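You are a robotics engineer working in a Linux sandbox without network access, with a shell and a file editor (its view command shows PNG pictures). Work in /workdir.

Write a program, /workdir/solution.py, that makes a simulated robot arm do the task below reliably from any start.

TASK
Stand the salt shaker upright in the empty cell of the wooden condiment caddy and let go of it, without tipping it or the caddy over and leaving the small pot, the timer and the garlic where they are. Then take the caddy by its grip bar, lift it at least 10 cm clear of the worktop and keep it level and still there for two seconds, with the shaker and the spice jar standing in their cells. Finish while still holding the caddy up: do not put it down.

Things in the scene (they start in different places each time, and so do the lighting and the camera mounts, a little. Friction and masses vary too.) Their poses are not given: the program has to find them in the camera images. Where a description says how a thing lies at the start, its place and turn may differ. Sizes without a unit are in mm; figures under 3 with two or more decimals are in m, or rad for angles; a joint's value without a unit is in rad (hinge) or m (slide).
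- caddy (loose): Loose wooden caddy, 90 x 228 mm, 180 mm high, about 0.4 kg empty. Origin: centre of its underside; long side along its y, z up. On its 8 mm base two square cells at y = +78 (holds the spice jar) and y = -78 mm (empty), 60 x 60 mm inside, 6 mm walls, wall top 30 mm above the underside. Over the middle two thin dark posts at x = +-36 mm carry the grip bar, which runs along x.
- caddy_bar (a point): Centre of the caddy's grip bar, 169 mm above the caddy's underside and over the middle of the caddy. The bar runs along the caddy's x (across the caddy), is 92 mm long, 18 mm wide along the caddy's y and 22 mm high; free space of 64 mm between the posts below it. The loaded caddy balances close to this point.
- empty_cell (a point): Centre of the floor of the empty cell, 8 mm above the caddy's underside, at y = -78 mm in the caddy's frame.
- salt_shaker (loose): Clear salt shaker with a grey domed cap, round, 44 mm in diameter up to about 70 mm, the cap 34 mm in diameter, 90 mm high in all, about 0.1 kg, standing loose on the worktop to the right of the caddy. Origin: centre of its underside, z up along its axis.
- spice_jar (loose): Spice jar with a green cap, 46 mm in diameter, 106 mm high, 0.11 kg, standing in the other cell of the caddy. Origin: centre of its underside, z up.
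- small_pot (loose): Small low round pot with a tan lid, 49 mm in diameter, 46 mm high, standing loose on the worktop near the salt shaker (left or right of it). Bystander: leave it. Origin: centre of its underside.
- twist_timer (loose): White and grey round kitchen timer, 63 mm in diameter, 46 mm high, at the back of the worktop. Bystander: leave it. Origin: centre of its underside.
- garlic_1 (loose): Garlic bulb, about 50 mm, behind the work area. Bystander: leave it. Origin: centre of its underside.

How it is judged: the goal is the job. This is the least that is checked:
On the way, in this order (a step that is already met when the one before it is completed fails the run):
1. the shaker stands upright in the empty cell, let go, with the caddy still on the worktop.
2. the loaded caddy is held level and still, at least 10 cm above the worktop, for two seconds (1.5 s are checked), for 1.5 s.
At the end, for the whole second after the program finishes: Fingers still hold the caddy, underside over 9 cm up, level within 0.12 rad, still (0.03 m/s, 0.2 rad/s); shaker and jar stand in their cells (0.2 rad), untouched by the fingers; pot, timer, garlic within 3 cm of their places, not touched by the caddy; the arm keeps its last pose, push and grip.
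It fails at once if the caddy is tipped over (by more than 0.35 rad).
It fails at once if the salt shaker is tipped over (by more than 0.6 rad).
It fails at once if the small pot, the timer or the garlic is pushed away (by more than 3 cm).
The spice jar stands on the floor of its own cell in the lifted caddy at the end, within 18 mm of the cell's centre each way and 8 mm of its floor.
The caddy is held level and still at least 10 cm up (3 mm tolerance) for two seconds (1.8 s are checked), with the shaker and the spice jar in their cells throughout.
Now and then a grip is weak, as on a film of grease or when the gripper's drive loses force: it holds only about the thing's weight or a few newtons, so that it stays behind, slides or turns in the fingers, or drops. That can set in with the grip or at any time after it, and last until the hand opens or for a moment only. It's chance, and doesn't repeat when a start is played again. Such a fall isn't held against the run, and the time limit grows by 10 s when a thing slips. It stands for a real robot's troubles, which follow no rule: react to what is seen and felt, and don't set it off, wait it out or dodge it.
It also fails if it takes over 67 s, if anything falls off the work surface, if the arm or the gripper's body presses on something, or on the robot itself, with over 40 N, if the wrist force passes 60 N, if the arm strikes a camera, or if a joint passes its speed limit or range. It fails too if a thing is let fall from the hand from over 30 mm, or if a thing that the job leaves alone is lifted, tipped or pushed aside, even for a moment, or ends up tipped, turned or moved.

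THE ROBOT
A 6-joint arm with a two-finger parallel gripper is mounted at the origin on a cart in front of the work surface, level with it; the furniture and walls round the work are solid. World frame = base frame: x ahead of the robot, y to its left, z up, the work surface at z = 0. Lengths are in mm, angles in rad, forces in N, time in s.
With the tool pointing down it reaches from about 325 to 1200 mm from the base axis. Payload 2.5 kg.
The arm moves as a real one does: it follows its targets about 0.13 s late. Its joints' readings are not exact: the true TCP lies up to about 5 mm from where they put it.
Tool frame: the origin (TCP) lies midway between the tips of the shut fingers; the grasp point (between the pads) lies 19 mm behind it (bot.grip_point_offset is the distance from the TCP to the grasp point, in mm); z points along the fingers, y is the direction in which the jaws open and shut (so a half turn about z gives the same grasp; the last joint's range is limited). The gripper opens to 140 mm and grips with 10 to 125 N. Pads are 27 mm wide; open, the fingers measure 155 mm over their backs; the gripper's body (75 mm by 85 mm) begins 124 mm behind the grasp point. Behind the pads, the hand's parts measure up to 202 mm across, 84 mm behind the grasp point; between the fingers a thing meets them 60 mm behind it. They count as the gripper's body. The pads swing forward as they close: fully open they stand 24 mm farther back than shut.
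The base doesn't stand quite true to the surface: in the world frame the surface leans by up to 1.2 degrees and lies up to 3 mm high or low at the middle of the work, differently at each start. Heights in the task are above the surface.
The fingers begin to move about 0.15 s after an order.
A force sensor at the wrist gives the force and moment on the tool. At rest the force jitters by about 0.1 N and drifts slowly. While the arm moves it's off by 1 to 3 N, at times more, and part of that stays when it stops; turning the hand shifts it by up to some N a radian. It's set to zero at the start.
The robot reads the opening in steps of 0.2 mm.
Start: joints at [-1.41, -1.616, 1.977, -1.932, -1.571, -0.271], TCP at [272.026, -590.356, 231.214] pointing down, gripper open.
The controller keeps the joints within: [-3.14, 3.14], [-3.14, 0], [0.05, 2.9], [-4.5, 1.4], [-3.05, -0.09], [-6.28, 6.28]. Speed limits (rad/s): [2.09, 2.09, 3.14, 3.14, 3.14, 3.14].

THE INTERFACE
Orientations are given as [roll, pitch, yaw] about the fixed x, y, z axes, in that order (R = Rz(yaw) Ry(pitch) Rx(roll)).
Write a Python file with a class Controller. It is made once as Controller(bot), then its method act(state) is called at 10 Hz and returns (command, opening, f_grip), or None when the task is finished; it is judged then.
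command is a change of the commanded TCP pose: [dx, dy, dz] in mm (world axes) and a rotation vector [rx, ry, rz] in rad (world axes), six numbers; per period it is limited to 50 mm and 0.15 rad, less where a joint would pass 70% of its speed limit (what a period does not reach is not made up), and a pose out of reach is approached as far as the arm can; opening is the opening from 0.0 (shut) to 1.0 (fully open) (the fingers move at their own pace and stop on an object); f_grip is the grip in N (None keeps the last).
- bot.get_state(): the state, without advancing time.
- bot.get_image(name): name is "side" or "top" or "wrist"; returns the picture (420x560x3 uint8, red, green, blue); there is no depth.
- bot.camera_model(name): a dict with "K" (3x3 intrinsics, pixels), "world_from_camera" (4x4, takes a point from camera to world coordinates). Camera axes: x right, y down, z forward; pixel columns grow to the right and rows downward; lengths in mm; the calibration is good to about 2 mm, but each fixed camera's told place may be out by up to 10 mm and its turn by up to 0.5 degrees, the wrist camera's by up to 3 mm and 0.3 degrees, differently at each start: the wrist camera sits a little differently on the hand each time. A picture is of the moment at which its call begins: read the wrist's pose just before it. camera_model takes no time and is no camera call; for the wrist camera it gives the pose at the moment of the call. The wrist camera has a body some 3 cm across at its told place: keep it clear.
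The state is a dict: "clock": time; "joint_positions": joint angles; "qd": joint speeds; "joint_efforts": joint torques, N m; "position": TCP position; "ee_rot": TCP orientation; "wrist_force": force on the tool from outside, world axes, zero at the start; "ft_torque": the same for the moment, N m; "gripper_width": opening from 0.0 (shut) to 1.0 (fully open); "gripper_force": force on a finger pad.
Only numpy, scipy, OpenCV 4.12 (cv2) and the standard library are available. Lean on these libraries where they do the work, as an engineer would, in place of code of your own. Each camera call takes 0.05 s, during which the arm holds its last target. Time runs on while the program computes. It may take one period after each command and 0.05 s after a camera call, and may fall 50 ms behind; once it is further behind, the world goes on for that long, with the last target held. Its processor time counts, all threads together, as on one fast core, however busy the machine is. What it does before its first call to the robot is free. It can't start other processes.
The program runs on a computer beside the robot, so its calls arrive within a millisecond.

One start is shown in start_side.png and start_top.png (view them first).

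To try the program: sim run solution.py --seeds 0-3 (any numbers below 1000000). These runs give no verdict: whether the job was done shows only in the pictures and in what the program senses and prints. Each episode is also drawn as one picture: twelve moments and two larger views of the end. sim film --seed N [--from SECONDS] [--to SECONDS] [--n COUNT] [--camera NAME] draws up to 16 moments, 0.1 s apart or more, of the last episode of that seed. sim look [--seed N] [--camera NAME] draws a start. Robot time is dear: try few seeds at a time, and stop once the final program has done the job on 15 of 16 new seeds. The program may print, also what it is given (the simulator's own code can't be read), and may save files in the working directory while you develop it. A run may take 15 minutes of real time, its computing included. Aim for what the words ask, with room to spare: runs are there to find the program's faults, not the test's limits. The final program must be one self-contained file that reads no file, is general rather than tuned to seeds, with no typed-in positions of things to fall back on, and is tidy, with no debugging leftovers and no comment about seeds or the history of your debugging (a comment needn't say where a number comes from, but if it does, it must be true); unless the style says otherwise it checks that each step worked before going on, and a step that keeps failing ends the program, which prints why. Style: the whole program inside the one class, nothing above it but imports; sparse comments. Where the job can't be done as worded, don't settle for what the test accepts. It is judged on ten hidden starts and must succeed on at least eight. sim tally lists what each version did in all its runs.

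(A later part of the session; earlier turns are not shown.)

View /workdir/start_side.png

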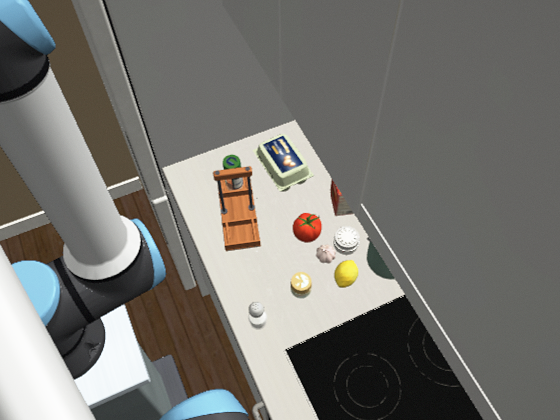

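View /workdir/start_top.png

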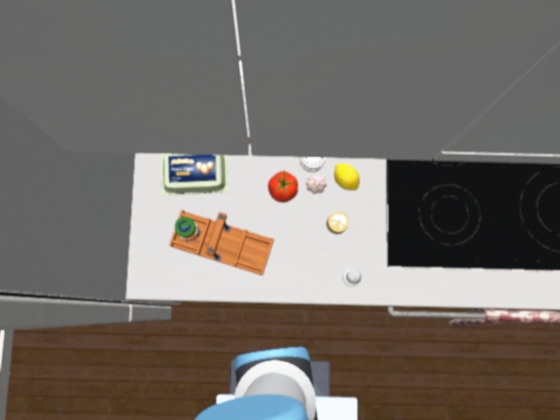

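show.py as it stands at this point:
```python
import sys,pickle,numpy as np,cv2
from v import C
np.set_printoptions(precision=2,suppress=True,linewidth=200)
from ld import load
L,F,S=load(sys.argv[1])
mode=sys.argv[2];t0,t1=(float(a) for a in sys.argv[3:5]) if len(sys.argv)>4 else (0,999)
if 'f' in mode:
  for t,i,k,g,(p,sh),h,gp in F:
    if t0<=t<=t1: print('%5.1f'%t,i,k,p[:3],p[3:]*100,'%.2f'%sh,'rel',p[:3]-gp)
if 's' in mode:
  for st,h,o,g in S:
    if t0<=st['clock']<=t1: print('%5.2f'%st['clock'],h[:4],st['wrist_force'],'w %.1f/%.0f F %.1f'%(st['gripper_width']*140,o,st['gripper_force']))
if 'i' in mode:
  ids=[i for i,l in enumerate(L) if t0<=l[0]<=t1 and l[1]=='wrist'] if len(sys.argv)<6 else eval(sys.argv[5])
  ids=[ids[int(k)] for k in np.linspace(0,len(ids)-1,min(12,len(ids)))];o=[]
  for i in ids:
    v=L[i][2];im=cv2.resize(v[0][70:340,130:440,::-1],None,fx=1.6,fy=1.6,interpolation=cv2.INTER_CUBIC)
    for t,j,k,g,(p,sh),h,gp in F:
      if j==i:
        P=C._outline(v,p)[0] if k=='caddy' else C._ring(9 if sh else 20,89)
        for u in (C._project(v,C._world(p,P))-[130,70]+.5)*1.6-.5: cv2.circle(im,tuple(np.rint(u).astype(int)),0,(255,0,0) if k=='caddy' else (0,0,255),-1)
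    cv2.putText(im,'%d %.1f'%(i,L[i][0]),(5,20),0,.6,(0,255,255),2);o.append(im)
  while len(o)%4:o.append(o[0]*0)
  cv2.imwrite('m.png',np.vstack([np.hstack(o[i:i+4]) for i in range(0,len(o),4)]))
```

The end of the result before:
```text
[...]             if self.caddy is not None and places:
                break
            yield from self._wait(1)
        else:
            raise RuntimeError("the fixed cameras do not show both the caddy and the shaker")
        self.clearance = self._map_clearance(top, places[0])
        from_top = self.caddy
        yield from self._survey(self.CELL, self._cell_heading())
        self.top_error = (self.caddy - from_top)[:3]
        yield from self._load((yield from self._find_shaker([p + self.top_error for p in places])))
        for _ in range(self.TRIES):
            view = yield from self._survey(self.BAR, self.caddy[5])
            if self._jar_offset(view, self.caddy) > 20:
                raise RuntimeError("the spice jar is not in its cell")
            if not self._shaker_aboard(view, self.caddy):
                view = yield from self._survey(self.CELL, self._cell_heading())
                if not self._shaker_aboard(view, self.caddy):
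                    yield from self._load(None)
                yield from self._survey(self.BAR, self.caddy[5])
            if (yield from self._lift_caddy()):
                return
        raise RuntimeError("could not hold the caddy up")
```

```bash
cd /workdir; python3 show.py 1418772 fsi 15.3 20.2 | cut -c1-105
```

View /workdir/pics/film_50_1.png

```text
 15.3 39 cap [483.93  85.01  39.9 ] [0. 0. 0.] 1.00 rel [  0.8   -0.51 -54.44]
 15.5 40 cap [483.95  85.01  36.67] [0. 0. 0.] 1.00 rel [  0.81  -0.51 -54.41]
 15.7 41 cap [483.97  85.    34.37] [0. 0. 0.] 1.00 rel [  0.78  -0.5  -54.41]
 15.8 42 cap [483.98  85.    32.19] [0. 0. 0.] 1.00 rel [  0.79  -0.5  -54.37]
 15.9 43 cap [483.97  85.01  30.1 ] [0. 0. 0.] 1.00 rel [  0.76  -0.49 -54.28]
 16.1 44 cap [484.38  84.76  27.83] [0. 0. 0.] 1.00 rel [  0.74  -0.67 -54.78]
 16.2 45 cap [483.91  84.94  25.61] [0. 0. 0.] 1.00 rel [  0.78  -0.59 -54.33]
 16.4 46 cap [483.92  85.    23.66] [0. 0. 0.] 1.00 rel [  0.8   -0.53 -54.06]
 16.6 47 cap [483.92  85.    21.32] [0. 0. 0.] 1.00 rel [  0.8   -0.55 -54.2 ]
 16.7 48 cap [483.91  85.01  19.05] [0. 0. 0.] 1.00 rel [  0.79  -0.54 -54.3 ]
 16.9 49 cap [483.89  85.05  17.31] [0. 0. 0.] 1.00 rel [  0.77  -0.49 -54.13]
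 17.0 50 cap [483.9   85.04  15.76] [0. 0. 0.] 1.00 rel [  0.79  -0.5  -54.13]
 17.1 51 cap [483.89  85.04  14.47] [0. 0. 0.] 1.00 rel [  0.8   -0.52 -54.17]
 17.3 52 cap [483.9   85.04  13.49] [0. 0. 0.] 1.00 rel [  0.75  -0.5  -54.22]
 17.4 53 cap [483.9   85.04  12.67] [0. 0. 0.] 1.00 rel [  0.75  -0.5  -54.2 ]
 17.6 54 cap [483.9   85.03  11.63] [0. 0. 0.] 1.00 rel [  0.75  -0.5  -54.45]
 17.8 55 cap [483.9   85.04  10.84] [0. 0. 0.] 1.00 rel [  0.75  -0.5  -54.44]
 17.9 56 cap [483.89  85.04   9.93] [0. 0. 0.] 1.00 rel [  0.77  -0.49 -54.53]
 18.1 57 cap [483.9   85.04   9.13] [0. 0. 0.] 1.00 rel [  0.79  -0.49 -54.52]
 18.2 58 cap [484.12  84.8    8.29] [0. 0. 0.] 1.00 rel [  0.71  -0.66 -54.83]
 20.1 59 caddy [493.54 159.64   0.96] [  0.38   0.82 -26.38] 0.63 rel [  10.18   74.18 -136.43]
 20.1 59 cap [483.62  84.65   7.88] [0. 0. 0.] 1.00 rel [   0.26   -0.81 -129.5 ]
15.35 [483.29  85.49  91.07   1.28] [-1.78 -3.46 -2.18] w 39.0/0 F 15.6
15.50 [483.29  85.49  88.87   1.28] [-2.08 -3.32 -1.4 ] w 39.0/0 F 15.6
15.65 [483.29  85.49  86.67   1.28] [-1.22 -3.66 -1.93] w 39.0/0 F 15.6
15.80 [483.29  85.49  84.47   1.28] [-1.72 -2.51 -1.76] w 39.0/0 F 15.6
15.95 [483.29  85.49  82.27   1.28] [-2.06 -2.31 -1.47] w 39.0/0 F 15.6
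16.10 [483.29  85.49  80.07   1.28] [-2.51 -3.2  -1.4 ] w 39.0/0 F 16.0
16.25 [483.29  85.49  77.87   1.28] [-2.57 -3.06 -1.14] w 39.0/0 F 16.0
16.40 [483.29  85.49  75.67   1.28] [-3.65 -3.17 -0.96] w 39.0/0 F 16.0
16.55 [483.29  85.49  73.47   1.28] [-2.84 -2.41 -1.37] w 39.0/0 F 16.0
16.70 [483.29  85.49  71.49   1.28] [-3.17 -2.26 -1.47] w 39.0/0 F 16.0
16.85 [483.29  85.49  69.98   1.28] [-2.61 -2.7  -1.24] w 39.0/0 F 15.9
17.00 [483.29  85.49  68.76   1.28] [-2.65 -3.12 -1.39] w 39.0/0 F 15.9
17.15 [483.29  85.49  67.78   1.28] [-2.94 -2.67 -0.94] w 39.0/0 F 15.9
17.30 [483.29  85.49  66.98   1.28] [-3.06 -2.86 -1.39] w 39.0/0 F 15.9
17.45 [483.29  85.49  66.18   1.28] [-2.94 -3.14 -1.55] w 39.0/0 F 15.9
17.60 [483.29  85.49  65.38   1.28] [-2.98 -3.14 -2.19] w 39.0/0 F 15.9
17.75 [483.29  85.49  64.58   1.28] [-3.18 -2.93 -1.82] w 39.0/0 F 15.9
17.90 [483.29  85.49  63.78   1.28] [-2.97 -2.41 -1.72] w 39.0/0 F 15.9
18.05 [483.29  85.49  62.98   1.28] [-2.79 -2.79 -1.24] w 39.0/0 F 15.9
18.20 [483.29  85.49  62.18   1.28] [-5.72 -3.6   8.33] w 39.0/0 F 17.3
18.35 [483.29  85.49  62.99   1.28] [-6.67 -3.26 13.62] w 39.0/0 F 17.9
18.45 [483.29  85.49  62.99   1.28] [-2.36 -3.62  3.53] w 39.0/47 F 16.6
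18.55 [483.29  85.49  62.99   1.28] [-2.14 -3.03 -0.19] w 46.3/55 F 0.0
18.65 [483.29  85.49  62.99   1.28] [-1.88 -3.03 -0.58] w 54.4/63 F 0.0
18.75 [483.29  85.49  62.99   1.28] [-1.9  -3.16 -0.41] w 62.4/68 F 0.0
18.85 [483.29  85.49  62.99   1.28] [-1.92 -3.22 -0.35] w 67.7/68 F 0.0
18.95 [483.29  85.49  62.99   1.28] [-1.93 -3.11 -0.53] w 68.0/68 F 0.0
19.05 [483.29  85.49  62.99   1.28] [-1.78 -3.23 -0.43] w 68.0/68 F 0.0
19.15 [483.29  85.49  66.67   1.28] [-2.15 -3.49 -0.79] w 68.0/68 F 0.0
19.25 [483.29  85.49  76.99   1.28] [-3.45 -2.88 -1.39] w 68.0/68 F 0.0
19.35 [483.29  85.49  91.91   1.28] [-2.22 -3.82 -3.37] w 68.0/68 F 0.0
19.45 [483.29  85.49 108.47   1.28] [-3.01 -1.8  -0.88] w 68.0/68 F 0.0
19.55 [483.29  85.49 123.39   1.28] [-1.89 -3.25 -1.49] w 68.0/68 F 0.0
19.65 [483.29  85.49 133.71   1.28] [-1.97 -1.8   0.35] w 68.0/68 F 0.0
19.75 [483.29  85.49 137.4    1.28] [-2.87 -3.27  0.67] w 68.0/68 F 0.0
19.85 [483.29  85.49 137.4    1.28] [-2.52 -3.43 -0.55] w 68.0/68 F 0.0
19.95 [483.29  85.49 137.4    1.28] [-2.21 -3.23 -0.3 ] w 68.0/68 F 0.0
20.05 [483.29  85.49 137.4    1.28] [-2.2  -2.94 -0.75] w 68.0/68 F 0.0
20.20 [483.29  85.49 142.23   1.28] [-2.07 -3.1  -0.89] w 68.0/68 F 0.0
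```

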